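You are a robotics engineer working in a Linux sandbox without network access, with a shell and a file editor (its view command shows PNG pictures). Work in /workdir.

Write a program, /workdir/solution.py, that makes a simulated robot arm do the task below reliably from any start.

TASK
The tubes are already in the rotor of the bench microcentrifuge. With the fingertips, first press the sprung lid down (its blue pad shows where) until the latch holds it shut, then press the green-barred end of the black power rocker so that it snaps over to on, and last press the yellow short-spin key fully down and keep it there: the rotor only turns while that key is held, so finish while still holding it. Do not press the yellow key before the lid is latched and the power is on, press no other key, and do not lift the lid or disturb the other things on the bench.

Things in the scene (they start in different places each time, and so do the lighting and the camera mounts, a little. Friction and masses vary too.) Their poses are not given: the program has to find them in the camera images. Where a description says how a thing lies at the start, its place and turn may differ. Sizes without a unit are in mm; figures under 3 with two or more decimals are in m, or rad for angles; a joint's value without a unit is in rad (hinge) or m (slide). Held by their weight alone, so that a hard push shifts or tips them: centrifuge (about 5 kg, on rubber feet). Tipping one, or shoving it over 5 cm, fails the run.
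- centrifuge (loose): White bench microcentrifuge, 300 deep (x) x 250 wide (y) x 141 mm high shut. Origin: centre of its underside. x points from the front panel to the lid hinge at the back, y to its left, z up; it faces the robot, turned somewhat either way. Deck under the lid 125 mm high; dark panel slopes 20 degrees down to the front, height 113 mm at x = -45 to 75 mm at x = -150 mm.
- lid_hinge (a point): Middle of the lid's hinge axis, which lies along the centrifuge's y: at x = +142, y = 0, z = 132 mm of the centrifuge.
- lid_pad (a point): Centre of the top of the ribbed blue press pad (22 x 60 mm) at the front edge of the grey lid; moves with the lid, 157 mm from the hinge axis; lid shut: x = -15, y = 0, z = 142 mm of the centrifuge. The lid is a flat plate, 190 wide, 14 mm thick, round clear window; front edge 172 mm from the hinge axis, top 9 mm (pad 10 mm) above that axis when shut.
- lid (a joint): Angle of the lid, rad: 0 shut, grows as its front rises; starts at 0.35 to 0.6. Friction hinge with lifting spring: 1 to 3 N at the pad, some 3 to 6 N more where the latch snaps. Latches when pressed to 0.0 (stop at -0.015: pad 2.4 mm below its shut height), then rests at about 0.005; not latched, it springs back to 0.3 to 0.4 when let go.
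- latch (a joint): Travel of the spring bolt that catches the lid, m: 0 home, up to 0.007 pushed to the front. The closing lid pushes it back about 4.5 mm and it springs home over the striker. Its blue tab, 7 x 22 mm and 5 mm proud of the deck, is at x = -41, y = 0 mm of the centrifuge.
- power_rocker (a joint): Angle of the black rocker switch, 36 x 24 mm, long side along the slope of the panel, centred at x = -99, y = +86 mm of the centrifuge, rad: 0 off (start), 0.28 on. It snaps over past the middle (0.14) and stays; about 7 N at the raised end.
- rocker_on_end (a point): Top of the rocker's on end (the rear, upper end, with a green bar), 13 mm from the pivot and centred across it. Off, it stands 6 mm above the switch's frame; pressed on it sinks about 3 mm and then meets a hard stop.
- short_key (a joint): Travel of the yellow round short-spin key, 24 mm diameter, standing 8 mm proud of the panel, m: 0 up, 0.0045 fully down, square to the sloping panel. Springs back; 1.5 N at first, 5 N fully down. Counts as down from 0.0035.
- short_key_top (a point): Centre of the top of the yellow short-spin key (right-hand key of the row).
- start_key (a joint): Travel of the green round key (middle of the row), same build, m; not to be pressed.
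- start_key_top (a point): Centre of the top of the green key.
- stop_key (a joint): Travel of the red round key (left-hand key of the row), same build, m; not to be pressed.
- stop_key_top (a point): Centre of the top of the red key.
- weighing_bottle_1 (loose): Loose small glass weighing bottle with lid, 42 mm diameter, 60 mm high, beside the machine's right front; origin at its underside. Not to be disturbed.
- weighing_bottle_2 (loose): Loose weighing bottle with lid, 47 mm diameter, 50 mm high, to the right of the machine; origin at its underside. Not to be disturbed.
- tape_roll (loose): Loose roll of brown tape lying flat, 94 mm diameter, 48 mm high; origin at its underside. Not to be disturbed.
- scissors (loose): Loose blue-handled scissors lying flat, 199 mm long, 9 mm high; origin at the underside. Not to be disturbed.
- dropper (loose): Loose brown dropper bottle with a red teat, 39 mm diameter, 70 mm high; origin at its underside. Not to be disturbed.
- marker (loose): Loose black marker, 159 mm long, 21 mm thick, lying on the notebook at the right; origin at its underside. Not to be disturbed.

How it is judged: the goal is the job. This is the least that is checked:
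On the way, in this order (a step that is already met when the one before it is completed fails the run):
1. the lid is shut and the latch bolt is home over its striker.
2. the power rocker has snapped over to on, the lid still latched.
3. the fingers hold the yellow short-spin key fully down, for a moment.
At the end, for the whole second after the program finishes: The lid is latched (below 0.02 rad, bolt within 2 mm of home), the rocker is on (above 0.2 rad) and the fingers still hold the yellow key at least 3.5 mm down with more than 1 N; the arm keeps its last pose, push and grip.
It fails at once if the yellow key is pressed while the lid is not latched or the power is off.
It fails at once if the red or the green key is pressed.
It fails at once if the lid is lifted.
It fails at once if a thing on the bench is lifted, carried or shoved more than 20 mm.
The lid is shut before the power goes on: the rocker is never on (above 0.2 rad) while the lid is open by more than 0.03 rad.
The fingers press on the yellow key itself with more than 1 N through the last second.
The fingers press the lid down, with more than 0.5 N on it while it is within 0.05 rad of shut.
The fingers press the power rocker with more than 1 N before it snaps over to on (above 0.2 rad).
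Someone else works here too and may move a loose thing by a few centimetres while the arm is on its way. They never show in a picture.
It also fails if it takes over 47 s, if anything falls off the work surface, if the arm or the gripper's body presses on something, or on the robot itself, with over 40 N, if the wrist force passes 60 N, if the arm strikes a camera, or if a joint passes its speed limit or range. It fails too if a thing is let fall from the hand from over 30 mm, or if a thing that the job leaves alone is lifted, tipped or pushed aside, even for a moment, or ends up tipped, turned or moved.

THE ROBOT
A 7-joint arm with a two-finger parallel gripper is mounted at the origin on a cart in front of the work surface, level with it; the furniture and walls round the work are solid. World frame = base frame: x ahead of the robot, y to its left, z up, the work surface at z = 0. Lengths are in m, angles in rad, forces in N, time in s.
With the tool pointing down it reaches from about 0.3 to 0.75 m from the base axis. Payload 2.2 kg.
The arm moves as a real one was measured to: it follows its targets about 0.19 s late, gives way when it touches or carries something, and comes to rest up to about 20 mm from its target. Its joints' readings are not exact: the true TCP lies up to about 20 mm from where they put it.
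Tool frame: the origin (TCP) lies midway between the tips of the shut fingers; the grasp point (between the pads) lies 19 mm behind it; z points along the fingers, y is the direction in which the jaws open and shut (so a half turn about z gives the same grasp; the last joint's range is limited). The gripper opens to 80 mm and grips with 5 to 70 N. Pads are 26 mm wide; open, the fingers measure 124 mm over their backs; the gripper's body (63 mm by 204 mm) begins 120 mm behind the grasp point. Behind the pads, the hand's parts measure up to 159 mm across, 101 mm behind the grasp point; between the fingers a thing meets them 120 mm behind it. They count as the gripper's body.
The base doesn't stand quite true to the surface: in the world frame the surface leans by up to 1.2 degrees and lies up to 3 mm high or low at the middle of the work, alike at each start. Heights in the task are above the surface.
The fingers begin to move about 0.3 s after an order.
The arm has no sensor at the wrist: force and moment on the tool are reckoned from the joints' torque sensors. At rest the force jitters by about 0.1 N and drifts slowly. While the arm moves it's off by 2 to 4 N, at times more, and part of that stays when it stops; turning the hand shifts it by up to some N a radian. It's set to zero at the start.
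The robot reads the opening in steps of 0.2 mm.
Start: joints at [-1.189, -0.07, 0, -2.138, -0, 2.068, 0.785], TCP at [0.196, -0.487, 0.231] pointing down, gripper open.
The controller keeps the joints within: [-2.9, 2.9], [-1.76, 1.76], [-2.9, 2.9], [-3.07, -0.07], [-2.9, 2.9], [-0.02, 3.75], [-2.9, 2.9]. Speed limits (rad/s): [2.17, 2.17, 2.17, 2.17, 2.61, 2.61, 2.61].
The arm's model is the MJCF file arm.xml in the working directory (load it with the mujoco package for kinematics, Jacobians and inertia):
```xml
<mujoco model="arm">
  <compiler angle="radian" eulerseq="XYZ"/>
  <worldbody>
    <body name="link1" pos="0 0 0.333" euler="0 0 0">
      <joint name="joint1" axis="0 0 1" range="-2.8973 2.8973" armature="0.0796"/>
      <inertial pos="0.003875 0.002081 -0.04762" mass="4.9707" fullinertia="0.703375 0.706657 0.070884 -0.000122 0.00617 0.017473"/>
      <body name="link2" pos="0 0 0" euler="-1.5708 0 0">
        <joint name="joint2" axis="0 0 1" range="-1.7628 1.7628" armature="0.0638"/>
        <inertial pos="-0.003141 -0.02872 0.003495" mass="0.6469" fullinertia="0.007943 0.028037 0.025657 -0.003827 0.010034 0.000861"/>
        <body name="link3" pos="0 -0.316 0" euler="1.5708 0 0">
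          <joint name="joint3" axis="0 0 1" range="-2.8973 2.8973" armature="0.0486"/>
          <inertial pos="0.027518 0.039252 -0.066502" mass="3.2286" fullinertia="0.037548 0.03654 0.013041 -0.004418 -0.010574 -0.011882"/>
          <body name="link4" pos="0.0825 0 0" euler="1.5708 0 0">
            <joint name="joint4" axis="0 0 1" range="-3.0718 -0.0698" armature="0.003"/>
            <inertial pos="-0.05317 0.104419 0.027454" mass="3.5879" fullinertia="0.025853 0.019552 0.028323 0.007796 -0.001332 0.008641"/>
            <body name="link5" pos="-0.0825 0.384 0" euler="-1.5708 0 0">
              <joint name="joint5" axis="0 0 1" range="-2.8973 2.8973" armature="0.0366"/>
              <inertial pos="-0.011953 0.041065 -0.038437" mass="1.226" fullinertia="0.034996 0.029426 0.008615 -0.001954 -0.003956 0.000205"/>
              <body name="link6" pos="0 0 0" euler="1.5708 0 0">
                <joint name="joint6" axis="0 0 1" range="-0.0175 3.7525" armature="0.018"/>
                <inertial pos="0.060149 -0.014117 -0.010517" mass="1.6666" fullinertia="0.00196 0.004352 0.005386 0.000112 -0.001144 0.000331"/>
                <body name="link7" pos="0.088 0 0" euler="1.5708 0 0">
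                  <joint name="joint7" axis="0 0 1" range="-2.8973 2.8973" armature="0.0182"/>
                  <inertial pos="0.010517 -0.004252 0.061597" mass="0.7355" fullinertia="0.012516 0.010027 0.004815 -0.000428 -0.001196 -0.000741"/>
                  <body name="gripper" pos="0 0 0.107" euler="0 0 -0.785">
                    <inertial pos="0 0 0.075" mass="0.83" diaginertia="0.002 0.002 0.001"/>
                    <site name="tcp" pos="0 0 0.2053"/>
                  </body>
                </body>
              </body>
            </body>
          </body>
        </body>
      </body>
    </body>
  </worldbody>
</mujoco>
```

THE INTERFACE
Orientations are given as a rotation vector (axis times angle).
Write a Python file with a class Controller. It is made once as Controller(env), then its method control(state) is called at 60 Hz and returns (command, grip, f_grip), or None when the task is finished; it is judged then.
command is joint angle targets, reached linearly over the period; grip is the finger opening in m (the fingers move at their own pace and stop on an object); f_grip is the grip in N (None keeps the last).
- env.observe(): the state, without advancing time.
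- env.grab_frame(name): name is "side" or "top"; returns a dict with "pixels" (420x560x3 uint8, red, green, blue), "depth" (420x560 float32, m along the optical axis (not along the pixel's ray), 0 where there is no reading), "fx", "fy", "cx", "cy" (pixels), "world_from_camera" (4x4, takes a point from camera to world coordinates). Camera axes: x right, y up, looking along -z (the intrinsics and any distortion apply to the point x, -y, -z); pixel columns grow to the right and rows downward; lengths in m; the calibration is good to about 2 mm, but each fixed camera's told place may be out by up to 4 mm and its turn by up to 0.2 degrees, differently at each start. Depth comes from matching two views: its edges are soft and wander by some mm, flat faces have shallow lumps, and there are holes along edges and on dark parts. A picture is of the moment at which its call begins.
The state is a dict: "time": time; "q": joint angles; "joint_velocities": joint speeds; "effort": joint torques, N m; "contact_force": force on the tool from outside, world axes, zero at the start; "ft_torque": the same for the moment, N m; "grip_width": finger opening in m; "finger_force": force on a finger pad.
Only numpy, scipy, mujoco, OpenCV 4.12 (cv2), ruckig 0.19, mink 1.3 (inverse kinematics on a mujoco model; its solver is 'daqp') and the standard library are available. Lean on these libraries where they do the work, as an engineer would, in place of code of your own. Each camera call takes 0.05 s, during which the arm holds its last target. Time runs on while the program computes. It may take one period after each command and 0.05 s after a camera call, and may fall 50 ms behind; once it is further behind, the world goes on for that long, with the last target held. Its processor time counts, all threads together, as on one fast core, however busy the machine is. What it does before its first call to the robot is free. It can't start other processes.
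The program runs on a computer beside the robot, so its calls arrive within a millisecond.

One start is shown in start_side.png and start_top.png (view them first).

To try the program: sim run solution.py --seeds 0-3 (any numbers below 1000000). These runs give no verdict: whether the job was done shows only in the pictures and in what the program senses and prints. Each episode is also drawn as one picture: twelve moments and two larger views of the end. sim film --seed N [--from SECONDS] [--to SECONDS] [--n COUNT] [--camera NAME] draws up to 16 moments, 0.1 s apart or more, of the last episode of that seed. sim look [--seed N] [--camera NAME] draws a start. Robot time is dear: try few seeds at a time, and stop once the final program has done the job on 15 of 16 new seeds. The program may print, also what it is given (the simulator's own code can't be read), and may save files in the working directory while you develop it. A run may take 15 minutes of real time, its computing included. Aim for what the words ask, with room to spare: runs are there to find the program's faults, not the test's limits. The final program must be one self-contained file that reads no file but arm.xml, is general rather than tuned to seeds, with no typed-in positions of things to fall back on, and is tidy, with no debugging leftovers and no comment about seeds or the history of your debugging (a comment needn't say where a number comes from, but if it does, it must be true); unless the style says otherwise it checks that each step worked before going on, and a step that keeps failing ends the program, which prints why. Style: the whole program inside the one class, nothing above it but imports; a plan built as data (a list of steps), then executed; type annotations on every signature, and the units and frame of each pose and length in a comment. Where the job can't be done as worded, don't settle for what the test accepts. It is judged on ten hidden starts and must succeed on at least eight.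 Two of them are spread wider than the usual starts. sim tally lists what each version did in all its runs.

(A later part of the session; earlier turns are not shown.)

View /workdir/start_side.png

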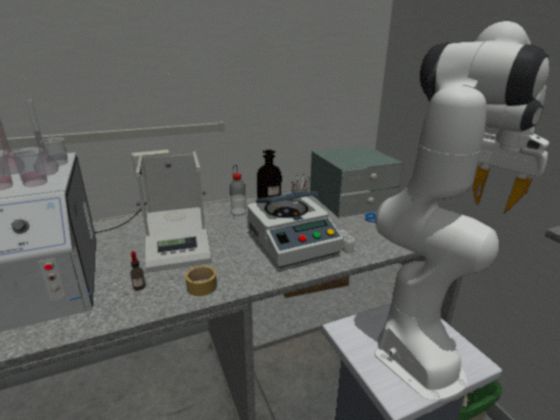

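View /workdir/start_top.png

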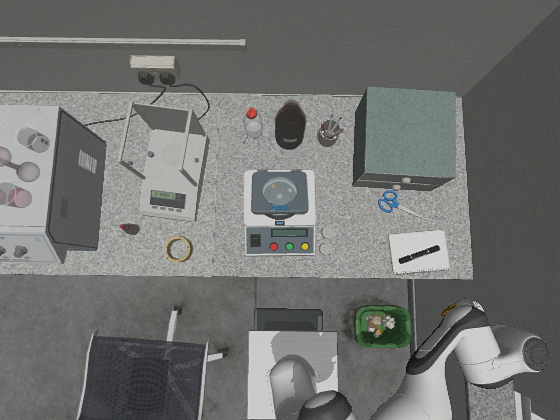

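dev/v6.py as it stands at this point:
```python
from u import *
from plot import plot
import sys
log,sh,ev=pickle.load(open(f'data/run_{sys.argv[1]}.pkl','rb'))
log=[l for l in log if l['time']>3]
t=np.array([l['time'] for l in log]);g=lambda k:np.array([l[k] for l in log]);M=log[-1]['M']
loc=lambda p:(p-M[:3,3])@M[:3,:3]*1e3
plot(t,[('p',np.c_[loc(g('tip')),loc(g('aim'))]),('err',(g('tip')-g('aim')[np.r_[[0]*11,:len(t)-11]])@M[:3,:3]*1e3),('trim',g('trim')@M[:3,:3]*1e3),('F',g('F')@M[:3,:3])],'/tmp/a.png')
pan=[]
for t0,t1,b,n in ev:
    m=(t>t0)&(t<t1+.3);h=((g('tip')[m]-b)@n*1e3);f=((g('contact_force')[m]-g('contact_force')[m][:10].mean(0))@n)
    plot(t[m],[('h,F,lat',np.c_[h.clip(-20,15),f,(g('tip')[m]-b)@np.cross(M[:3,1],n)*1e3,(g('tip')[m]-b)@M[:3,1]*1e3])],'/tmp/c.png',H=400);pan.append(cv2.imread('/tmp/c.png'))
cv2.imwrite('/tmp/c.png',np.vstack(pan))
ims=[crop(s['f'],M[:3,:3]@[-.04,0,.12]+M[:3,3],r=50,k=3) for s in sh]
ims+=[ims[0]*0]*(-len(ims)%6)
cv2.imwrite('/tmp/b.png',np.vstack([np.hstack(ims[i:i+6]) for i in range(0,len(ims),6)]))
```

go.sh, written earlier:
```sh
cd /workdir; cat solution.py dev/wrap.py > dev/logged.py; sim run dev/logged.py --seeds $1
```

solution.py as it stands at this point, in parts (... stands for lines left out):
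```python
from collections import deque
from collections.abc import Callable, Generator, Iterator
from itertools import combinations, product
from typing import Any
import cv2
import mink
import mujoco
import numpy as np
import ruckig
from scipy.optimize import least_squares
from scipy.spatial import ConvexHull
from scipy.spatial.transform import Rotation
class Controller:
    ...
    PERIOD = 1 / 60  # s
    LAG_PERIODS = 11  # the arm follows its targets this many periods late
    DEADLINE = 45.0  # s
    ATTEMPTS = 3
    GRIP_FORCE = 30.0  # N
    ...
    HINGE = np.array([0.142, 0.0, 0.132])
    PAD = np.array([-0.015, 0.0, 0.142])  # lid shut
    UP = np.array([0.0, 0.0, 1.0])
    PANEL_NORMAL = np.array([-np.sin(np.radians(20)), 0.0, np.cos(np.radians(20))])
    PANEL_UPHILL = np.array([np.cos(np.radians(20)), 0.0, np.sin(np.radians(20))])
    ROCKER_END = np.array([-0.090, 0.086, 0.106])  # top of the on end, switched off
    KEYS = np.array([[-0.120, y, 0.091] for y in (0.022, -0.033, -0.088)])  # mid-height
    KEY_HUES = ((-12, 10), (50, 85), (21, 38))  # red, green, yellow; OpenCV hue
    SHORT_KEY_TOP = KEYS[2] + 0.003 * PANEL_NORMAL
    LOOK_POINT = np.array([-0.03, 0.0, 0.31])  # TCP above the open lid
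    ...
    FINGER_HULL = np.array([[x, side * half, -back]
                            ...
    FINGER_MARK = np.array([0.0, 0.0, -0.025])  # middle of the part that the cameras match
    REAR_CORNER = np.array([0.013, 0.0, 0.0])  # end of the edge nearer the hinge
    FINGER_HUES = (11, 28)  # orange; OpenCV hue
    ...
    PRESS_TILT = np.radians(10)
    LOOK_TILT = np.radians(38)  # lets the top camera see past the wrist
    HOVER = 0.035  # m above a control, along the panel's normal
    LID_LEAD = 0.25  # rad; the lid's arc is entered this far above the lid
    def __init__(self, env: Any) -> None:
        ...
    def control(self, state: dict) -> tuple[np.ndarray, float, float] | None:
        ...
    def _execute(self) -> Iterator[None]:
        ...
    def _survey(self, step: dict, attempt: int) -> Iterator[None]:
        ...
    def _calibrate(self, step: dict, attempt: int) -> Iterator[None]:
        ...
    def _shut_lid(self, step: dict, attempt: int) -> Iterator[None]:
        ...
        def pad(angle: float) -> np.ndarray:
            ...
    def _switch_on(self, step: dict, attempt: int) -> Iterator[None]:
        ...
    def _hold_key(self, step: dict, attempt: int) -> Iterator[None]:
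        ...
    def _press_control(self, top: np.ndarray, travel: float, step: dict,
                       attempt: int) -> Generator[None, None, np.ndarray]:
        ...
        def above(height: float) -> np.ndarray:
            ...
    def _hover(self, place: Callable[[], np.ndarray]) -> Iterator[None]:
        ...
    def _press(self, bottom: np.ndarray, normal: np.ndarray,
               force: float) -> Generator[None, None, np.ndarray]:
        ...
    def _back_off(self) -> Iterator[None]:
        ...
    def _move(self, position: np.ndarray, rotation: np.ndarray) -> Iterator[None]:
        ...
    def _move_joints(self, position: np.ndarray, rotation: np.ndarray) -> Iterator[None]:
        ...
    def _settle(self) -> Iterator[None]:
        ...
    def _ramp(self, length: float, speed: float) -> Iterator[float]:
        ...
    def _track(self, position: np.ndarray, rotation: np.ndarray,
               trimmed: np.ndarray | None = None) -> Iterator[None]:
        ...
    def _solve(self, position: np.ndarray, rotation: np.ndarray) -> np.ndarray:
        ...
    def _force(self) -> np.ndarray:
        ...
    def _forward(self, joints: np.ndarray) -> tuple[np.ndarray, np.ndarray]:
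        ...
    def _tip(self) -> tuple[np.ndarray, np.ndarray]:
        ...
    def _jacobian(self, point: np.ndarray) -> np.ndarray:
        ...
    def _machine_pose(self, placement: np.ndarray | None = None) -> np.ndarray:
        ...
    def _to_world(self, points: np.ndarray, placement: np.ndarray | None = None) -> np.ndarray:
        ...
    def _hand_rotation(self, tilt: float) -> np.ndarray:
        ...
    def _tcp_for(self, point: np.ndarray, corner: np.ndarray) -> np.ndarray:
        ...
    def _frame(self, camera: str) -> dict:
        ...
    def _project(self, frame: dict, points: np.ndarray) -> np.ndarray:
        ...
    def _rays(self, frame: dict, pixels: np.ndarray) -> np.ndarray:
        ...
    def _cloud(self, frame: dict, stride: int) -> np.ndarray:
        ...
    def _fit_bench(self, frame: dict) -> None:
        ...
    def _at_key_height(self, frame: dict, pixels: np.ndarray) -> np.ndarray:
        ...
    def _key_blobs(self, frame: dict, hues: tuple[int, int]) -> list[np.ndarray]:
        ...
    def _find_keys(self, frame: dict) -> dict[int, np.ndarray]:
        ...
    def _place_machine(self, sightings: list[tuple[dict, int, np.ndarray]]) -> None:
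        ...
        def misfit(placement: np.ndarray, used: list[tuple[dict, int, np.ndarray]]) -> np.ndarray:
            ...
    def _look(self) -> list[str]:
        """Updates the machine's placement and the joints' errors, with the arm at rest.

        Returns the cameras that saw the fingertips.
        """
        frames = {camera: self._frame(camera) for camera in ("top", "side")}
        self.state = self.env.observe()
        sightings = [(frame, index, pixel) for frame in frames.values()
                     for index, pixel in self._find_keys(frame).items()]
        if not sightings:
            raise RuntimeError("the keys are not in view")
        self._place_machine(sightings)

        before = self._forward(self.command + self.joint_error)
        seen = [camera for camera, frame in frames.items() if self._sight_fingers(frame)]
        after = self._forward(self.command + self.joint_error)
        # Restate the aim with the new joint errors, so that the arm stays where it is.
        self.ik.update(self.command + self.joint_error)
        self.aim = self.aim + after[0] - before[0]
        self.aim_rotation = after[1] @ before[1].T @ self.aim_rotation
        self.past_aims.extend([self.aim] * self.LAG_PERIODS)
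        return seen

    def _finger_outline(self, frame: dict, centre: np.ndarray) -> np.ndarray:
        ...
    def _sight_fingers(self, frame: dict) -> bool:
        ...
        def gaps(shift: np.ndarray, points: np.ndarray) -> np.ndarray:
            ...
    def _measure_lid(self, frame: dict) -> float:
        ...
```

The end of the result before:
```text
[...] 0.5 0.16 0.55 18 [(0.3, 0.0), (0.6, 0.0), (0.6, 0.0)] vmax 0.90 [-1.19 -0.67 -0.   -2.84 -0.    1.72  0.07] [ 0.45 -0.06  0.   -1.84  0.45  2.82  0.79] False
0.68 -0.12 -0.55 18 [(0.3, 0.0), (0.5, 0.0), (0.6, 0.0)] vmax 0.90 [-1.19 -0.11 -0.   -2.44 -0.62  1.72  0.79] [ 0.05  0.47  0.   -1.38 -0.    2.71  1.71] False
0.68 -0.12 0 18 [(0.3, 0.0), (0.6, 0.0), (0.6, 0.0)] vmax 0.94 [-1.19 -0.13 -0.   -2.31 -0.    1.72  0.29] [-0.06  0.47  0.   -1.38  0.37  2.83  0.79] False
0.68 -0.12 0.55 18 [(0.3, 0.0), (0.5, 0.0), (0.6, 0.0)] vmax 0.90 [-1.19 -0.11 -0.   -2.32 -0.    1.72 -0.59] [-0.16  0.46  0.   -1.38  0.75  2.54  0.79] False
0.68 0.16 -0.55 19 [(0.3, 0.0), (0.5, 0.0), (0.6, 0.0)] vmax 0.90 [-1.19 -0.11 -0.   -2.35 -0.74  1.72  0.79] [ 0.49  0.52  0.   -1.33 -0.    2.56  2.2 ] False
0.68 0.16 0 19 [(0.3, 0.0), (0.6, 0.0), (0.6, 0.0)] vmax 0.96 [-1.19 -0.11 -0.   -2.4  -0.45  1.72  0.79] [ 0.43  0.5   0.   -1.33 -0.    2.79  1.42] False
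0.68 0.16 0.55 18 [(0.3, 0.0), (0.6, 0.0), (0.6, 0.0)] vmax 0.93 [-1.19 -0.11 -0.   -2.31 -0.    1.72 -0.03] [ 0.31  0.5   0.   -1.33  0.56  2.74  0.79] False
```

```bash
cd /workdir; sed -n 25,345p solution.py; awk 'length>100' solution.py
```

```text
    """

    PERIOD = 1 / 60  # s
    LAG_PERIODS = 11  # the arm follows its targets this many periods late
    DEADLINE = 45.0  # s
    ATTEMPTS = 3
    GRIP_FORCE = 30.0  # N

    # The centrifuge: points in m and unit directions, all in the machine frame.
    HINGE = np.array([0.142, 0.0, 0.132])
    PAD = np.array([-0.015, 0.0, 0.142])  # lid shut
    UP = np.array([0.0, 0.0, 1.0])
    PANEL_NORMAL = np.array([-np.sin(np.radians(20)), 0.0, np.cos(np.radians(20))])
    PANEL_UPHILL = np.array([np.cos(np.radians(20)), 0.0, np.sin(np.radians(20))])
    ROCKER_END = np.array([-0.090, 0.086, 0.106])  # top of the on end, switched off
    KEYS = np.array([[-0.120, y, 0.091] for y in (0.022, -0.033, -0.088)])  # mid-height
    KEY_HUES = ((-12, 10), (50, 85), (21, 38))  # red, green, yellow; OpenCV hue
    SHORT_KEY_TOP = KEYS[2] + 0.003 * PANEL_NORMAL
    LOOK_POINT = np.array([-0.03, 0.0, 0.31])  # TCP above the open lid

    # The shut fingers: points in m, tool frame.
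    FINGER_HULL = np.array([[x, side * half, -back]
                            for back, half in ((0.001, 0.002), (0.016, 0.0102), (0.031, 0.0174),
                                               (0.046, 0.024), (0.061, 0.030), (0.090, 0.039))
                            for x in (-0.013, 0.013) for side in (-1, 1)])
    FINGER_MARK = np.array([0.0, 0.0, -0.025])  # middle of the part that the cameras match
    REAR_CORNER = np.array([0.013, 0.0, 0.0])  # end of the edge nearer the hinge
    FINGER_HUES = (11, 28)  # orange; OpenCV hue

    # Lean of the hand from the machine's z towards the robot, rad.
    PRESS_TILT = np.radians(10)
    LOOK_TILT = np.radians(38)  # lets the top camera see past the wrist

    HOVER = 0.035  # m above a control, along the panel's normal
    LID_LEAD = 0.25  # rad; the lid's arc is entered this far above the lid

    def __init__(self, env: Any) -> None:
        self.env = env
        self.model = mujoco.MjModel.from_xml_path("arm.xml")
        self.model.jnt_range += [0.1, -0.1]  # rad, margin for the arm's tracking error
        self.data = mujoco.MjData(self.model)
        self.ik = mink.Configuration(self.model)
        self.ik_limits = [mink.ConfigurationLimit(self.model)]
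        self.tip_task = mink.FrameTask("tcp", "site", 1.0, 0.1, lm_damping=1e-3)
        self.elbow_task = mink.PostureTask(self.model, [0, 0, 0.02, 0, 0, 0, 0])
        self.elbow_task.set_target(np.zeros(7))

        self.state = env.observe()
        self.command = np.array(self.state["q"])  # rad, as the joints read
        self.joint_error = np.zeros(7)  # rad, true minus read
        self.joint_error_cov = np.eye(7) * 0.012 ** 2  # rad^2
        self.aim, self.aim_rotation = self._tip()  # wanted TCP pose; m, world
        self.past_aims = deque([self.aim], maxlen=self.LAG_PERIODS)  # m, world
        self.trim = np.zeros(3)  # m, world; added to the aim to overcome friction and sag
        self.miss = np.zeros(3)  # m, world; the delayed aim minus the TCP
        self.forces = deque([np.zeros(3)], maxlen=4)  # N, world
        self.tare = np.zeros(3)  # N, world

        self.bench = np.eye(4)  # world from bench; m, z = 0 on the work surface
        self.placement = np.zeros(3)  # the machine's x, y (m) and turn (rad), bench frame
        self.key_sightings = []  # (frame, key index, pixel) since the machine last moved
        self.lid_angle = 0.0  # rad
        self.camera_shift = {"top": np.zeros(3), "side": np.zeros(3)}  # m, world

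        # force: N to press with. uphill: m along the panel from the control's centre to where
        # the edge's rear corner lands, one value for each try.
        self.plan = [
            {"name": "find the centrifuge", "do": self._survey},
            {"name": "find the fingertips", "do": self._calibrate},
            {"name": "latch the lid", "do": self._shut_lid, "force": 17.0},
            {"name": "switch the power on", "do": self._switch_on, "force": 18.0,
             "uphill": (0.005, 0.010, 0.0)},
            {"name": "hold the short-spin key", "do": self._hold_key, "force": 13.0,
             "uphill": (0.006, 0.001, 0.010)},
        ]
        self.program = self._execute()

    def control(self, state: dict) -> tuple[np.ndarray, float, float] | None:
        self.state = state
        self.forces.append(np.array(state["contact_force"]))
        if state["time"] > self.DEADLINE:
            print("Stopped: out of time.")
            return None
        try:
            next(self.program)
        except StopIteration:
            return None
        return self.command, 0.0, self.GRIP_FORCE

    # ------------------------------------------------------------------ the plan's steps

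    def _execute(self) -> Iterator[None]:
        """Runs the plan; a step that fails is tried again, and ends the program if it goes on."""
        for step in self.plan:
            for attempt in range(self.ATTEMPTS):
                try:
                    yield from step["do"](step, attempt)
                    break
                except RuntimeError as fault:
                    print(f"Could not {step['name']} (try {attempt + 1}): {fault}")
                    yield from self._back_off()
            else:
                print(f"Stopped: failed {self.ATTEMPTS} times to {step['name']}.")
                return
            print(f"{self.state['time']:.1f} s, done: {step['name']}")

    def _survey(self, step: dict, attempt: int) -> Iterator[None]:
        """Finds the bench and the machine from above, and aligns the side camera with that."""
        top, side = self._frame("top"), self._frame("side")
        self._fit_bench(top)
        top_keys, side_keys = self._find_keys(top), self._find_keys(side)
        if len(top_keys) < 3 or not side_keys:
            raise RuntimeError("the keys are not in view of both cameras")
        self._place_machine([(top, index, pixel) for index, pixel in top_keys.items()])
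        self.lid_angle = self._measure_lid(top)
        keys = self._to_world(self.KEYS[list(side_keys)])  # m, world
        rays = self._rays(side, np.array(list(side_keys.values())))
        sight = keys - side["world_from_camera"][:3, 3]
        misses = sight - rays * np.sum(sight * rays, axis=1, keepdims=True)
        self.camera_shift["side"] += misses.mean(axis=0)
        yield

    def _calibrate(self, step: dict, attempt: int) -> Iterator[None]:
        """Leans the hand above the machine, where the top camera too sees the fingertips."""
        if not attempt:
            yield from self._move_joints(self.aim + [0.0, 0.0, 0.14], self.aim_rotation)
        rotation = self._hand_rotation(self.LOOK_TILT + 0.1 * attempt)
        yield from self._move_joints(self._to_world(self.LOOK_POINT), rotation)
        yield from self._settle()
        if "top" not in self._look():
            raise RuntimeError("the top camera does not see the fingertips")

    def _shut_lid(self, step: dict, attempt: int) -> Iterator[None]:
        """Takes the pad down its arc with the edge's front corner, then presses it home."""
        def pad(angle: float) -> np.ndarray:
            """TCP (m, world) with the corner on the pad, for a lid angle (rad)."""
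            arm = Rotation.from_euler("y", angle).apply(self.PAD - self.HINGE)
            return self._tcp_for(self.HINGE + arm, -self.REAR_CORNER)

        start, end = max(self.lid_angle, 0.4) + self.LID_LEAD, 0.08  # rad
        yield from self._hover(lambda: pad(start))
        arc = np.linalg.norm(self.PAD - self.HINGE) * (start - end)  # m
        for share in self._ramp(arc, 0.07):
            yield from self._track(pad(start + share * (end - start)), self.aim_rotation)
        yield from self._press(pad(-0.015), self.UP, step["force"] + 4 * attempt)
        yield from self._back_off()
        # High enough for an unlatched lid to spring back, and leaning so the camera sees it.
        yield from self._move(self._to_world(self.PAD + 0.09 * self.UP),
                              self._hand_rotation(self.LOOK_TILT - 0.1))
        yield from self._settle()
        self._look()
        self.lid_angle = self._measure_lid(self._frame("top"))
        if self.lid_angle > 0.15:
            raise RuntimeError(f"the lid sprang back to {self.lid_angle:.2f} rad")

    def _switch_on(self, step: dict, attempt: int) -> Iterator[None]:
        """Presses the rocker's on end, and feels for its snap: the force dips as it gives."""
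        heights, pushes = yield from self._press_control(self.ROCKER_END, 0.003, step, attempt)
        peaks = np.maximum.accumulate(pushes)
        dips = np.where(peaks > 3.0, peaks - pushes, 0.0)  # N
        give = heights[np.argmax(pushes[:np.argmax(dips) + 1])] - heights[-1]  # m
        if dips.max() < 2.0 or give < 0.0015:
            raise RuntimeError("the rocker did not snap over")
        yield from self._back_off()

    def _hold_key(self, step: dict, attempt: int) -> Iterator[None]:
        """Presses the yellow key, feels for its stroke and stays on it."""
        heights, pushes = yield from self._press_control(self.SHORT_KEY_TOP, 0.0045, step, attempt)
        stroke = heights[pushes < 2.0].min(initial=heights[0]) - heights[-1]  # m
        if stroke < 0.003:
            raise RuntimeError(f"the key gave only {stroke * 1000:.1f} mm")
        for _ in range(round(0.6 / self.PERIOD)):
            yield
        if self._force() @ self._machine_pose()[:3, :3] @ self.PANEL_NORMAL < 8.0:
            raise RuntimeError("the fingertips slid off the key")

    # ------------------------------------------------------------------ motion

    def _press_control(self, top: np.ndarray, travel: float, step: dict,
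                       attempt: int) -> Generator[None, None, np.ndarray]:
        """Presses a control on the panel, given its top (m, machine) and travel (m).

        Returns _press's record of the last 9 mm, the forces counted from those just before.
        """
        def above(height: float) -> np.ndarray:
            """TCP (m, world) with the edge's rear corner a height (m) above the control."""
            point = top + step["uphill"][attempt] * self.PANEL_UPHILL + height * self.PANEL_NORMAL
            return self._tcp_for(point, self.REAR_CORNER)

        yield from self._hover(lambda: above(self.HOVER))
        heights, pushes = yield from self._press(above(-travel), self.PANEL_NORMAL,
                                                 step["force"] + 2 * attempt)
        left = heights - heights[-1]  # m of travel still to come
        near, free = left < 0.009, (left >= 0.009) & (left < 0.018)
        if not free.any():
            raise RuntimeError("the fingertips were already touching")
        start = np.argmax(near) - 1
        return np.array([heights[start:], pushes[start:] - np.median(pushes[free])])

    def _hover(self, place: Callable[[], np.ndarray]) -> Iterator[None]:
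        """Brings the TCP to place() (m, world), looking again until it is seen to be there."""
        for _ in range(4):
            yield from self._move(place(), self._hand_rotation(self.PRESS_TILT))
            yield from self._settle()
            self._look()
            jacobian = self._jacobian(self._tip()[0])
            doubt = np.sqrt(np.linalg.eigvalsh(jacobian @ self.joint_error_cov @ jacobian.T)[-1])
            if doubt > 0.005:  # m
                raise RuntimeError(f"the fingertips are placed only to {doubt * 1000:.0f} mm")
            if np.linalg.norm(place() - self._tip()[0]) < 0.007:
                self.tare = np.mean(self.forces, axis=0)
                yield from self._move(place(), self._hand_rotation(self.PRESS_TILT))
                return
        raise RuntimeError("the fingertips do not settle above the target")

    def _press(self, bottom: np.ndarray, normal: np.ndarray,
               force: float) -> Generator[None, None, np.ndarray]:
        """Presses against normal (machine frame) until the force (N) is steady.

        bottom is where the TCP should come to rest (m, world). Returns two rows: each period's
        height above bottom (m) and force (N), both along normal.
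        """
        outward = self._machine_pose()[:3, :3] @ normal
        sideways = np.eye(3) - np.outer(outward, outward)
        aimed = (self.aim - bottom) @ outward  # m
        steady = 0.0  # s
        record = []
        for _ in range(round(7.0 / self.PERIOD)):
            height, push = (self._tip()[0] - bottom) @ outward, self._force() @ outward
            record.append((height, push))
            steady = steady + self.PERIOD if push > force - 1.0 else 0.0
            if height < -0.018:
                raise RuntimeError("the fingertips met nothing")
            if steady > 0.25:
                if height > 0.008:
                    raise RuntimeError(f"the fingertips stopped {height * 1000:.0f} mm early")
                return np.array(record).T
            top_speed = 0.03 if height > 0.022 else 0.016  # m/s
            aimed -= np.clip(0.005 * (force - push), -top_speed, top_speed) * self.PERIOD
            yield from self._track(bottom + aimed * outward, self.aim_rotation,
                                   sideways * (push < 5.0))
        raise RuntimeError("the force did not build up")

    def _back_off(self) -> Iterator[None]:
        """Draws the fingers back along their own axis."""
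        start = self.aim  # m, world
        end = self._tip()[0] - (self.HOVER + 0.015) * self.aim_rotation[:, 2]
        for share in self._ramp(np.linalg.norm(end - start), 0.12):
            yield from self._track(start + share * (end - start), self.aim_rotation,
                                   np.zeros((3, 3)))
        self.tare = np.mean(self.forces, axis=0)

    def _move(self, position: np.ndarray, rotation: np.ndarray) -> Iterator[None]:
        """Moves the TCP in a straight line to a pose (m, world)."""
        start, start_rotation = self.aim, self.aim_rotation
        turn = Rotation.from_matrix(rotation @ start_rotation.T).as_rotvec()
        length = max(np.linalg.norm(position - start), 0.35 * np.linalg.norm(turn))  # m
        for share in self._ramp(length, 0.16) if length > 0.01 else self._ramp(length, 0.04):
            yield from self._track(start + share * (position - start),
                                   Rotation.from_rotvec(share * turn).as_matrix() @ start_rotation)

    def _move_joints(self, position: np.ndarray, rotation: np.ndarray) -> Iterator[None]:
        """Moves the TCP to a pose (m, world) along a straight line in joint space."""
        start = self.command
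        here, here_rotation = self._forward(start + self.joint_error)
        turn = Rotation.from_matrix(rotation @ here_rotation.T).as_rotvec()
        self.ik.update(start + self.joint_error)
        for share in np.linspace(0.0, 1.0, 30):
            end = self._solve(here + share * (position - here),
                              Rotation.from_rotvec(share * turn).as_matrix() @ here_rotation)
        for share in self._ramp(np.abs(end - start).max(), 0.9):
            self.command = start + share * (end - start)
            yield
        self.aim, self.aim_rotation, self.trim = position, rotation, np.zeros(3)
        self.past_aims.extend([position] * self.LAG_PERIODS)
        for _ in range(self.LAG_PERIODS):
            yield
        self.miss = position - self._tip()[0]

    def _settle(self) -> Iterator[None]:
        """Holds the aim until the TCP is near it and still, for at most 1.5 s."""
        recent = deque(maxlen=8)  # m, world
        for period in range(round(1.5 / self.PERIOD)):
            yield from self._track(self.aim, self.aim_rotation)
            recent.append(self._tip()[0])
            if (period > 20 and np.linalg.norm(self.miss) < 0.003
                    and np.linalg.norm(recent[-1] - recent[0]) < 0.0006):
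                return

    def _ramp(self, length: float, speed: float) -> Iterator[float]:
        """Yields each period's share (0 to 1) of a smooth move (m and m/s, or rad and rad/s)."""
        length = max(length, 1e-4)
        request, trajectory = ruckig.InputParameter(1), ruckig.Trajectory(1)
        request.target_position = [length]
        request.max_velocity = [speed]
        request.max_acceleration = [3.0 * speed]
        request.max_jerk = [20.0 * speed]
        ruckig.Ruckig(1).calculate(request, trajectory)
        for time in np.arange(0.0, trajectory.duration, self.PERIOD) + self.PERIOD:
            yield trajectory.at_time(min(time, trajectory.duration))[0][0] / length

    def _track(self, position: np.ndarray, rotation: np.ndarray,
               trimmed: np.ndarray | None = None) -> Iterator[None]:
        """Aims the TCP at a pose (m, world) for one period.

        A PI loop trims out the arm's miss: in free space in every direction, and in contact
        only in those that the projection trimmed (3 x 3, world) keeps.
        """
        if trimmed is None:
            trimmed = np.eye(3)
            if np.linalg.norm(self._force()) > 22.0:
                raise RuntimeError("the hand ran into something")
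        miss = self.past_aims[0] - self._tip()[0]
        change = 0.8 * (miss - self.miss) + 4.0 * self.PERIOD * miss
        self.trim, self.miss = np.clip(self.trim + trimmed @ change, -0.025, 0.025), miss
        self.aim, self.aim_rotation = position, rotation
        self.past_aims.append(position)
        self.command = self._solve(position + self.trim, rotation)
        yield

    def _solve(self, position: np.ndarray, rotation: np.ndarray) -> np.ndarray:
```

```bash
cd /workdir; python - <<'E'
s=open('solution.py').read()
def rep(a,b):
    global s
    assert s.count(a)==1,a
    s=s.replace(a,b)
rep('''            yield from self._move_joints(self.aim + [0.0, 0.0, 0.14], self.aim_rotation)''','''            raised = self.aim + [0.0, 0.0, 0.14]  # m, world; the swing then clears the open lid
            yield from self._move_joints(raised, self.aim_rotation)''')
rep('''        self._tip()
        mujoco.mj_comPos''','''        self.data.qpos[:] = self.state["q"] + self.joint_error
        mujoco.mj_kinematics(self.model, self.data)
        mujoco.mj_comPos''')
rep('''        for share in self._ramp(length, 0.16) if length > 0.01 else self._ramp(length, 0.04):''','''        speed = 0.16 if length > 0.01 else 0.04  # m/s
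        for share in self._ramp(length, speed):''')
rep('''        if not free.any():''','''        if not free.any():''')
rep('''        start, start_rotation = self.aim, self.aim_rotation
''','''        start, start_rotation = self.aim, self.aim_rotation  # m, world
''')
rep('''        start = self.command
        here, here_rotation = self._forward(start + self.joint_error)
''','''        start = self.command  # rad
        here, here_rotation = self._forward(start + self.joint_error)  # m, world
''')
rep("        miss = self.past_aims[0] - self._tip()[0]\n","        miss = self.past_aims[0] - self._tip()[0]  # m, world\n")
rep('''[:3, 3]
        misses''','''[:3, 3]  # m, world
        misses''')
rep('''        before = self._forward(self.command + self.joint_error)''','''        before = self._forward(self.command + self.joint_error)  # TCP pose; m, world''')
open('solution.py','w').write(s)
E
sim run solution.py --seeds 100-105
```

```text
seed 100: ran (29.72 s)
  peaks (forces smoothed over 0.04 s; joint_speed as a share of its limit): {'wrist_N': 20.29, 'joint_speed': 0.43}
  printed:
    0.1 s, done: find the centrifuge
    4.2 s, done: find the fingertips
    15.1 s, done: latch the lid
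    22.3 s, done: switch the power on
    28.4 s, done: hold the short-spin key
seed 101: ran (30.4 s)
  peaks (forces smoothed over 0.04 s; joint_speed as a share of its limit): {'wrist_N': 18.16, 'joint_speed': 0.43}
  printed:
    0.1 s, done: find the centrifuge
    4.0 s, done: find the fingertips
    14.6 s, done: latch the lid
    22.1 s, done: switch the power on
    29.1 s, done: hold the short-spin key
seed 102: ran (29.73 s)
  peaks (forces smoothed over 0.04 s; joint_speed as a share of its limit): {'wrist_N': 17.79, 'joint_speed': 0.43}
  printed:
    0.1 s, done: find the centrifuge
    4.3 s, done: find the fingertips
    15.1 s, done: latch the lid
    22.2 s, done: switch the power on
    28.4 s, done: hold the short-spin key
seed 103: ran (29.52 s)
  peaks (forces smoothed over 0.04 s; joint_speed as a share of its limit): {'wrist_N': 19.93, 'joint_speed': 0.43}
  printed:
    0.1 s, done: find the centrifuge
    4.1 s, done: find the fingertips
    14.7 s, done: latch the lid
    21.6 s, done: switch the power on
    28.2 s, done: hold the short-spin key
seed 104: ran (30.07 s)
  peaks (forces smoothed over 0.04 s; joint_speed as a share of its limit): {'wrist_N': 19.36, 'joint_speed': 0.44}
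  printed:
    0.1 s, done: find the centrifuge
    4.3 s, done: find the fingertips
    15.2 s, done: latch the lid
    22.6 s, done: switch the power on
    28.8 s, done: hold the short-spin key
seed 105: ran (29.88 s)
  peaks (forces smoothed over 0.04 s; joint_speed as a share of its limit): {'wrist_N': 19.21, 'joint_speed': 0.43}
  printed:
    0.1 s, done: find the centrifuge
    4.3 s, done: find the fingertips
    14.8 s, done: latch the lid
    22.2 s, done: switch the power on
    28.6 s, done: hold the short-spin key
seed 100 drawn, picture: /workdir/pics/film_23_100.png
seed 101 drawn, picture: /workdir/pics/film_23_101.png
seed 102 drawn, picture: /workdir/pics/film_23_102.png
seed 103 drawn, picture: /workdir/pics/film_23_103.png
seed 104 drawn, picture: /workdir/pics/film_23_104.png
seed 105 drawn, picture: /workdir/pics/film_23_105.png
6 run
```

```bash
cd /workdir; sim run solution.py --seeds 106-115
```

```text
seed 106: ran (29.53 s)
  peaks (forces smoothed over 0.04 s; joint_speed as a share of its limit): {'wrist_N': 18.53, 'joint_speed': 0.43}
  printed:
    0.1 s, done: find the centrifuge
    4.1 s, done: find the fingertips
    14.4 s, done: latch the lid
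    21.6 s, done: switch the power on
    28.2 s, done: hold the short-spin key
seed 107: ran (36.7 s)
  peaks (forces smoothed over 0.04 s; joint_speed as a share of its limit): {'wrist_N': 17.75, 'joint_speed': 0.43}
  printed:
    0.1 s, done: find the centrifuge
    4.1 s, done: find the fingertips
    14.8 s, done: latch the lid
    22.3 s, done: switch the power on
    Could not hold the short-spin key (try 1): the key gave only 2.1 mm
    35.4 s, done: hold the short-spin key
seed 108: ran (28.73 s)
  peaks (forces smoothed over 0.04 s; joint_speed as a share of its limit): {'wrist_N': 18.68, 'joint_speed': 0.43}
  printed:
    0.1 s, done: find the centrifuge
    4.0 s, done: find the fingertips
    14.3 s, done: latch the lid
    21.4 s, done: switch the power on
    27.4 s, done: hold the short-spin key
seed 109: ran (29.95 s)
  peaks (forces smoothed over 0.04 s; joint_speed as a share of its limit): {'wrist_N': 17.54, 'joint_speed': 0.43}
  printed:
    0.1 s, done: find the centrifuge
    4.0 s, done: find the fingertips
    14.7 s, done: latch the lid
    22.3 s, done: switch the power on
    28.6 s, done: hold the short-spin key
seed 110: ran (29.93 s)
  peaks (forces smoothed over 0.04 s; joint_speed as a share of its limit): {'wrist_N': 19.48, 'joint_speed': 0.43}
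  printed:
    0.1 s, done: find the centrifuge
    4.1 s, done: find the fingertips
    14.9 s, done: latch the lid
    21.8 s, done: switch the power on
    28.6 s, done: hold the short-spin key
seed 111: ran (29.35 s)
  peaks (forces smoothed over 0.04 s; joint_speed as a share of its limit): {'wrist_N': 16.6, 'joint_speed': 0.44}
  printed:
    0.1 s, done: find the centrifuge
    4.3 s, done: find the fingertips
    14.6 s, done: latch the lid
    21.9 s, done: switch the power on
    28.1 s, done: hold the short-spin key
seed 112: ran (29.93 s)
  peaks (forces smoothed over 0.04 s; joint_speed as a share of its limit): {'wrist_N': 18.05, 'joint_speed': 0.43}
  printed:
    0.1 s, done: find the centrifuge
    4.3 s, done: find the fingertips
    15.0 s, done: latch the lid
    22.0 s, done: switch the power on
    28.6 s, done: hold the short-spin key
seed 113: ran (29.1 s)
  peaks (forces smoothed over 0.04 s; joint_speed as a share of its limit): {'wrist_N': 18.82, 'joint_speed': 0.43}
  printed:
    0.1 s, done: find the centrifuge
    4.2 s, done: find the fingertips
    15.0 s, done: latch the lid
    21.6 s, done: switch the power on
    27.8 s, done: hold the short-spin key
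seed 114: ran (29.3 s)
  peaks (forces smoothed over 0.04 s; joint_speed as a share of its limit): {'wrist_N': 18.64, 'joint_speed': 0.43}
  printed:
    0.1 s, done: find the centrifuge
    4.1 s, done: find the fingertips
    14.6 s, done: latch the lid
    21.7 s, done: switch the power on
    28.0 s, done: hold the short-spin key
seed 115: ran (30.27 s)
  peaks (forces smoothed over 0.04 s; joint_speed as a share of its limit): {'wrist_N': 17.97, 'joint_speed': 0.44}
  printed:
    0.1 s, done: find the centrifuge
    4.3 s, done: find the fingertips
    15.2 s, done: latch the lid
    22.6 s, done: switch the power on
    29.0 s, done: hold the short-spin key
seed 106 drawn, picture: /workdir/pics/film_33_106.png
seed 107 drawn, picture: /workdir/pics/film_33_107.png
seed 108 drawn, picture: /workdir/pics/film_33_108.png
seed 109 drawn, picture: /workdir/pics/film_33_109.png
seed 110 drawn, picture: /workdir/pics/film_33_110.png
seed 111 drawn, picture: /workdir/pics/film_33_111.png
seed 112 drawn, picture: /workdir/pics/film_33_112.png
seed 113 drawn, picture: /workdir/pics/film_33_113.png
seed 114 drawn, picture: /workdir/pics/film_33_114.png
seed 115 drawn, picture: /workdir/pics/film_33_115.png
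10 run
```

```bash
cd /workdir; python - <<'E'
import cv2,glob,numpy as np
ims=[]
for s in range(100,116):
    a=cv2.imread(glob.glob(f'pics/film_*_{s}.png')[0])
    t=cv2.resize(a[835:995,225:405],None,fx=1.4,fy=1.4,interpolation=cv2.INTER_CUBIC);u=cv2.resize(a[860:988,845:989],(252,224),interpolation=cv2.INTER_CUBIC)
    im=np.hstack([t,u]);cv2.putText(im,str(s),(3,16),0,.6,(0,255,255),2);ims.append(im)
cv2.imwrite('/tmp/ends.png',np.vstack([np.hstack(ims[i:i+4]) for i in range(0,16,4)]))
E
sh dev/go.sh 107 | tee /tmp/o; python dev/v6.py $(awk '/  key /{print $2}' /tmp/o | tail -1)
```

View /tmp/ends.png

View /tmp/c.png

```text
seed 107: ran (36.79 s, 0.09 s of it while the program computed)
  peaks (forces smoothed over 0.04 s; joint_speed as a share of its limit): {'wrist_N': 17.81, 'joint_speed': 0.43}
  printed:
      lid 0.480
    0.1 s, done: find the centrifuge
      look t=4.1 ['top', 'side'] upd [ -4.1   5.2 -11. ] off [ -4.1   5.3 -11. ] err [-0.1  0.6 -1.2] [0.597 0.032 0.353] [0, 3] doubt 1.2
    4.1 s, done: find the fingertips
      look t=6.7 ['side'] upd [ 0.5  1.2 -0.2] off [ -4.9   6.8 -12. ] err [ 1.9  0.1 -0.1] [0.597 0.032 0.355] [3, 3] doubt 1.4
      press end err [-1.4 -0.7 -3.9] F [-6.9  0.8 17.3] q4 -2.23
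      look t=14.8 ['top', 'side'] upd [ 0.3 -0.3 -1.2] off [ -5.    5.3 -12.4] err [-1.9  0.7  1.3] [0.597 0.032 0.356] [0, 3] doubt 0.7
      lid -0.009
    14.8 s, done: latch the lid
      look t=17.4 ['side'] upd [ 0.  -0.6  0.3] off [ -8.    2.7 -10. ] err [-0.5  0.4 -0.3] [0.597 0.032 0.356] [0, 3] doubt 0.7
      press end err [ 1.7 -0.4 -0.5] F [-7.8 -3.5 16.1] q4 -2.63
      dip 5.0 peak 7.2 give 4.7 stroke 5.7 final 17.3
    22.3 s, done: switch the power on
      look t=25.2 ['side'] upd [-0.   0.   0.3] off [ -6.5   6.4 -10.3] err [ 1.5 -0.8 -1.4] [0.597 0.033 0.357] [3, 3] doubt 0.7
      press end err [ 0.8  0.1 -2. ] F [-8.1 -1.9 11.3] q4 -2.49
      dip 0.0 peak -0.2 give 9.0 stroke 2.1 final 11.7
    Could not hold the short-spin key (try 1): the key gave only 2.1 mm
      look t=31.0 ['side'] upd [ 0.1 -0.   0. ] off [ -6.5   6.5 -10.1] err [0.2 0.8 0.4] [0.597 0.033 0.357] [3, 3] doubt 0.8
      press end err [ 0.7 -0.2 -2.1] F [-8.8 -0.5 13. ] q4 -2.50
      dip 0.0 peak 3.6 give 2.6 stroke 5.4 final 15.0
    35.4 s, done: hold the short-spin key
      key 6d7b5eab
seed 107 drawn, picture: /workdir/pics/film_34_107.png
1 run
```

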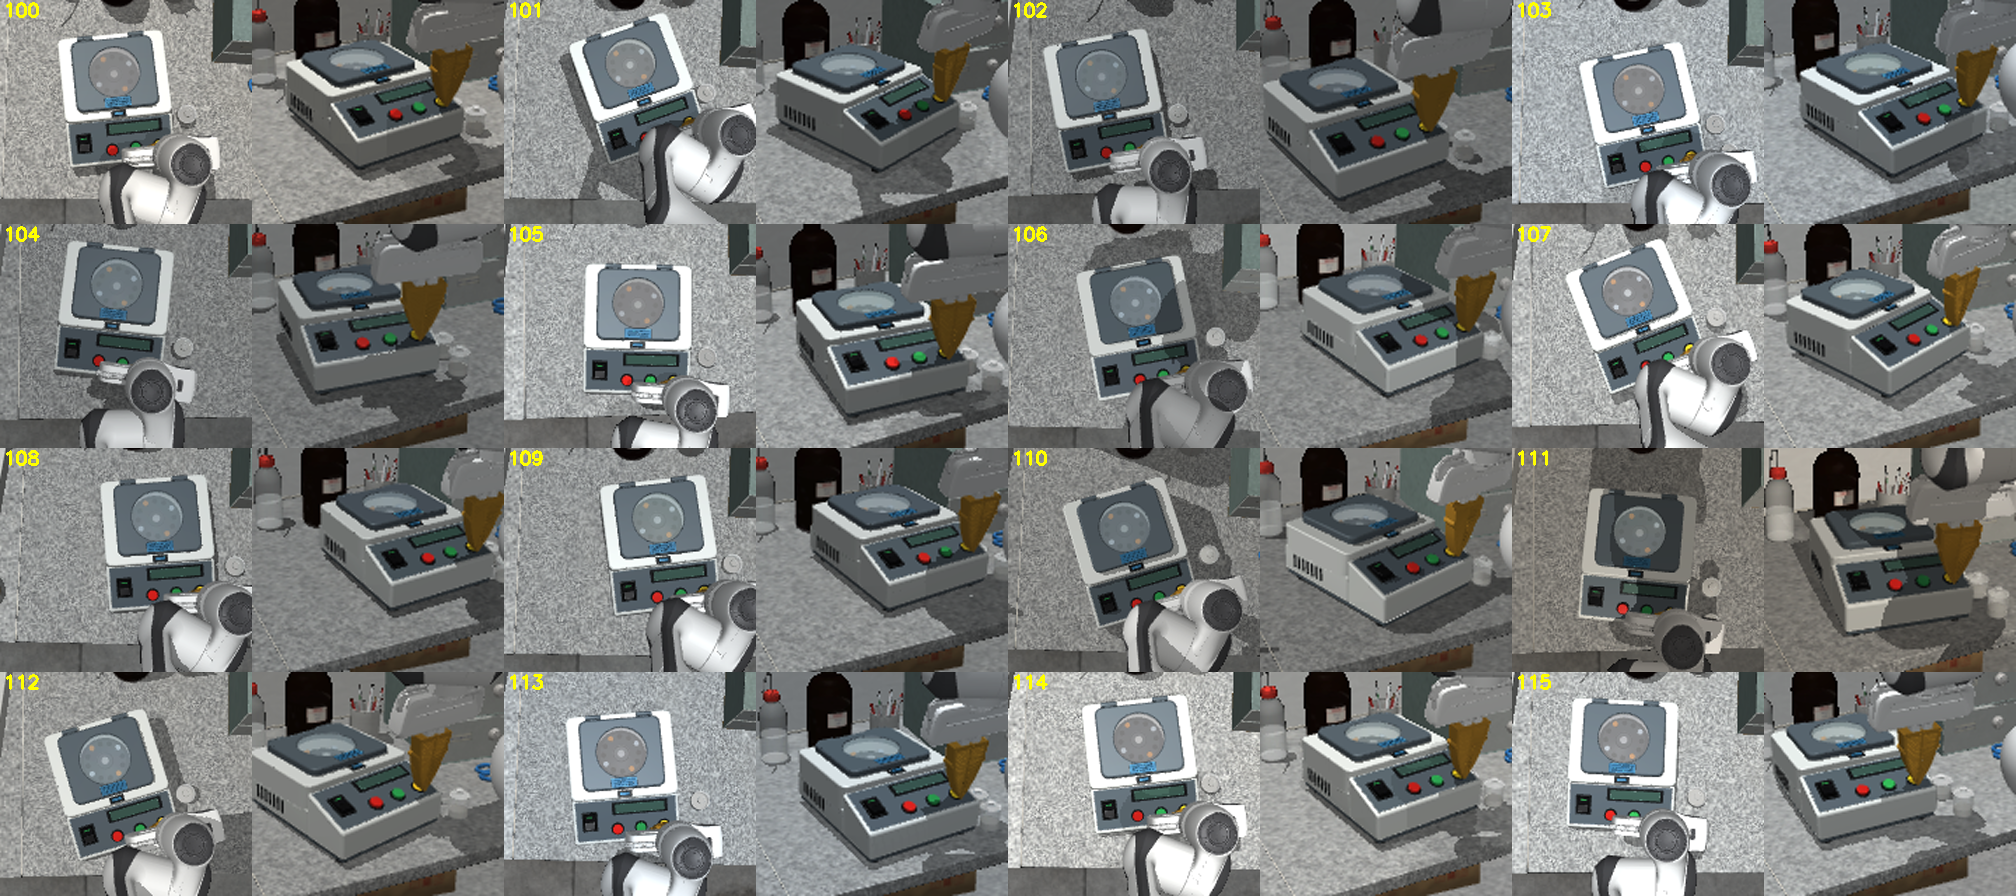

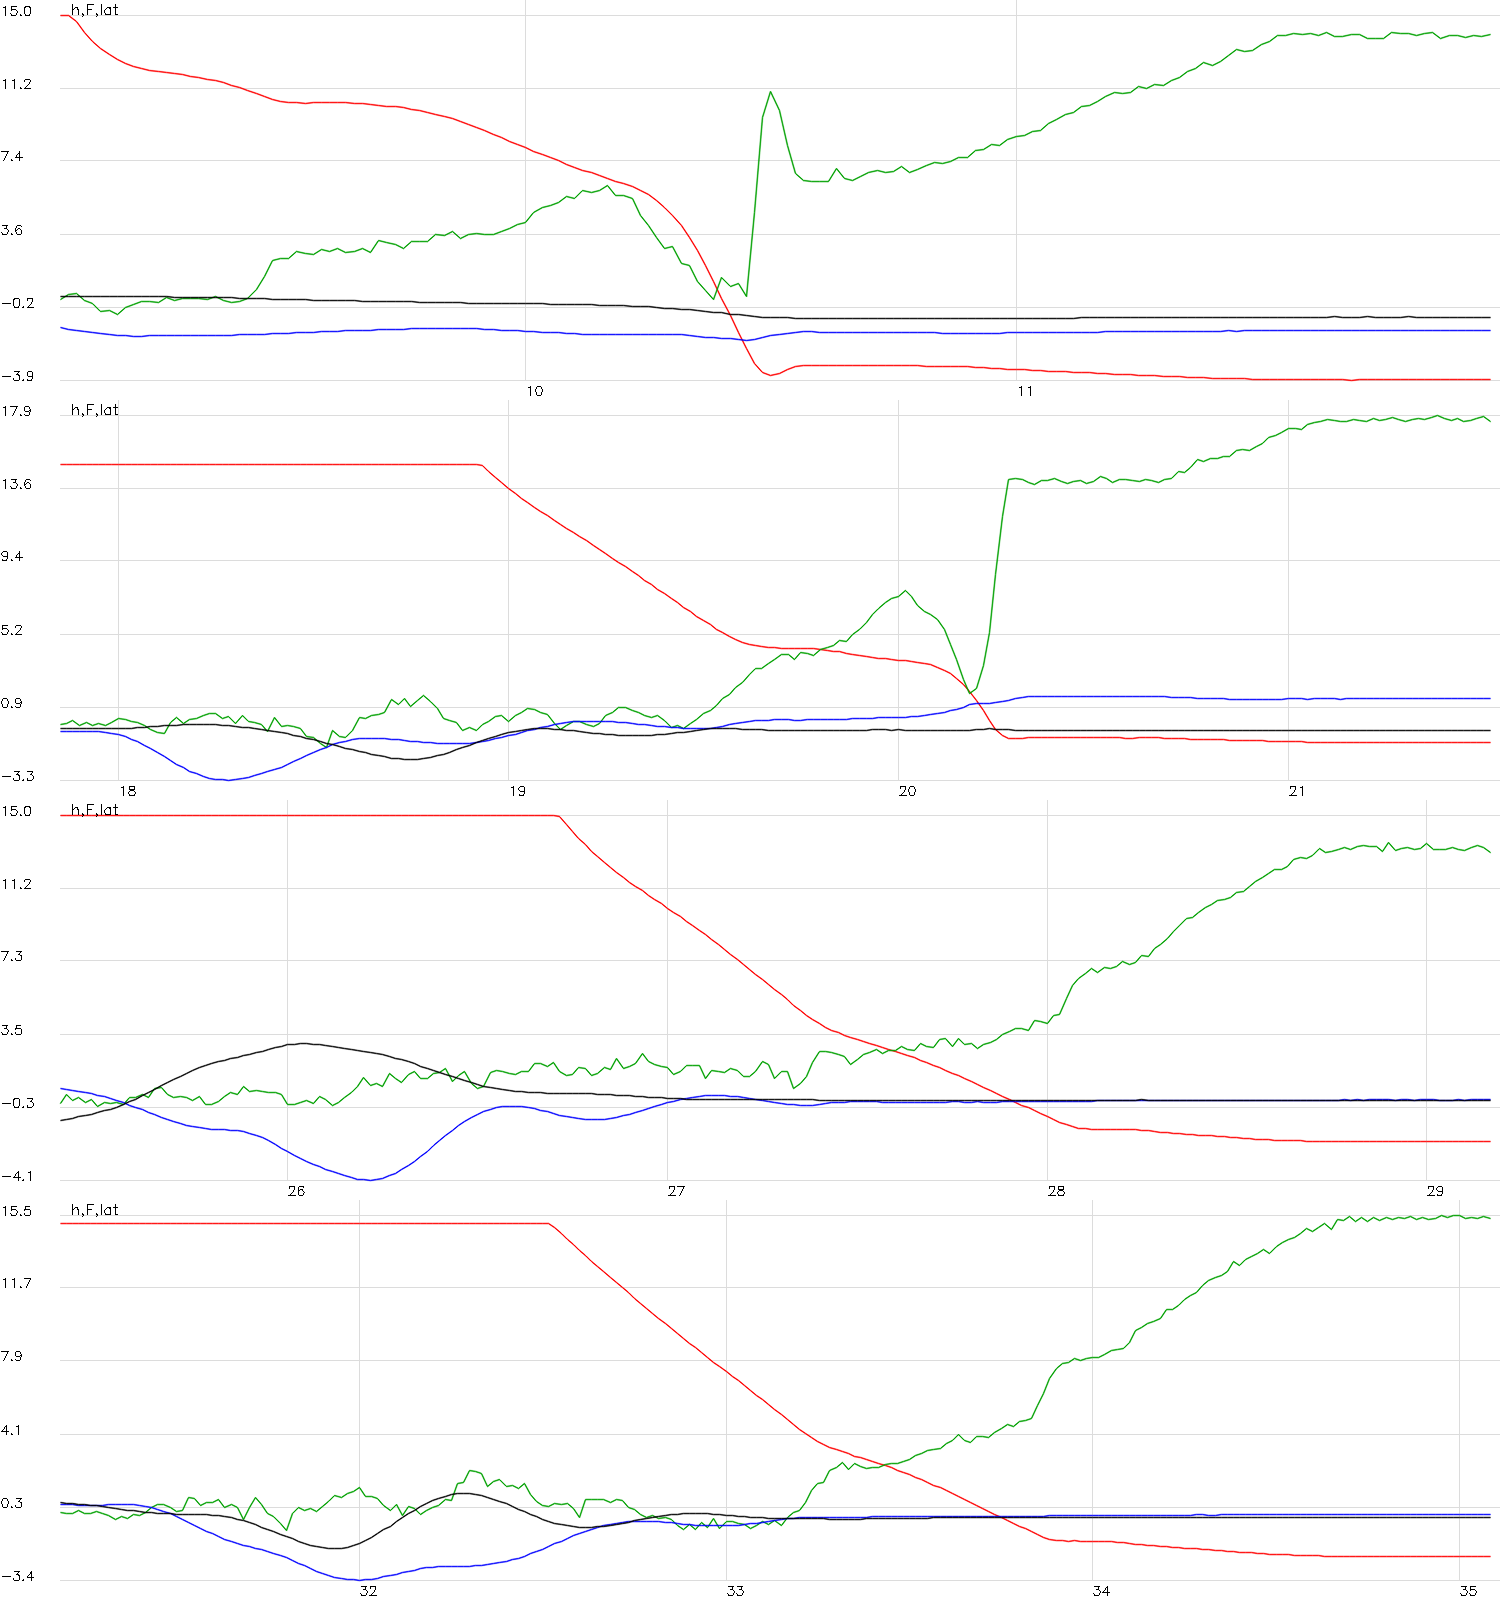

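```bash
cd /workdir; sim tally; rm -rf __pycache__ dev/__pycache__; grep -n -i -E "seed|debug|pickle|open\(" solution.py; wc -l solution.py
```

```text
version 1, dev/grab.py: 6 runs, on seeds 0-5; peak wrist force 0 N, highest fall 0 mm, largest shift of a thing to be left alone 0 mm
version 2, dev/explore.py: 1 runs, on seeds 0; peak wrist force 2 N, highest fall 0 mm, largest shift of a thing to be left alone 0 mm
version 3, dev/logged.py: 1 runs, on seeds 0; peak wrist force 17 N, highest fall 0 mm, largest shift of a thing to be left alone 0 mm
version 4, dev/logged.py: 3 runs, on seeds 1-3; peak wrist force 21 N, highest fall 0 mm, largest shift of a thing to be left alone 0 mm
version 5, dev/logged.py: 4 runs, on seeds 4-7; peak wrist force 20 N, highest fall 0 mm, largest shift of a thing to be left alone 0 mm
version 6, dev/fault1.py: 1 runs, on seeds 6; peak wrist force 22 N, highest fall 0 mm, largest shift of a thing to be left alone 0 mm
version 7, dev/fault2.py: 1 runs, on seeds 8; peak wrist force 21 N, highest fall 0 mm, largest shift of a thing to be left alone 0 mm
version 8, solution.py as it stands: 16 runs, on seeds 100-115; peak wrist force 20 N, highest fall 0 mm, largest shift of a thing to be left alone 0 mm
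version 9, dev/logged.py: 1 runs, on seeds 107; peak wrist force 18 N, highest fall 0 mm, largest shift of a thing to be left alone 0 mm
596 solution.py
```

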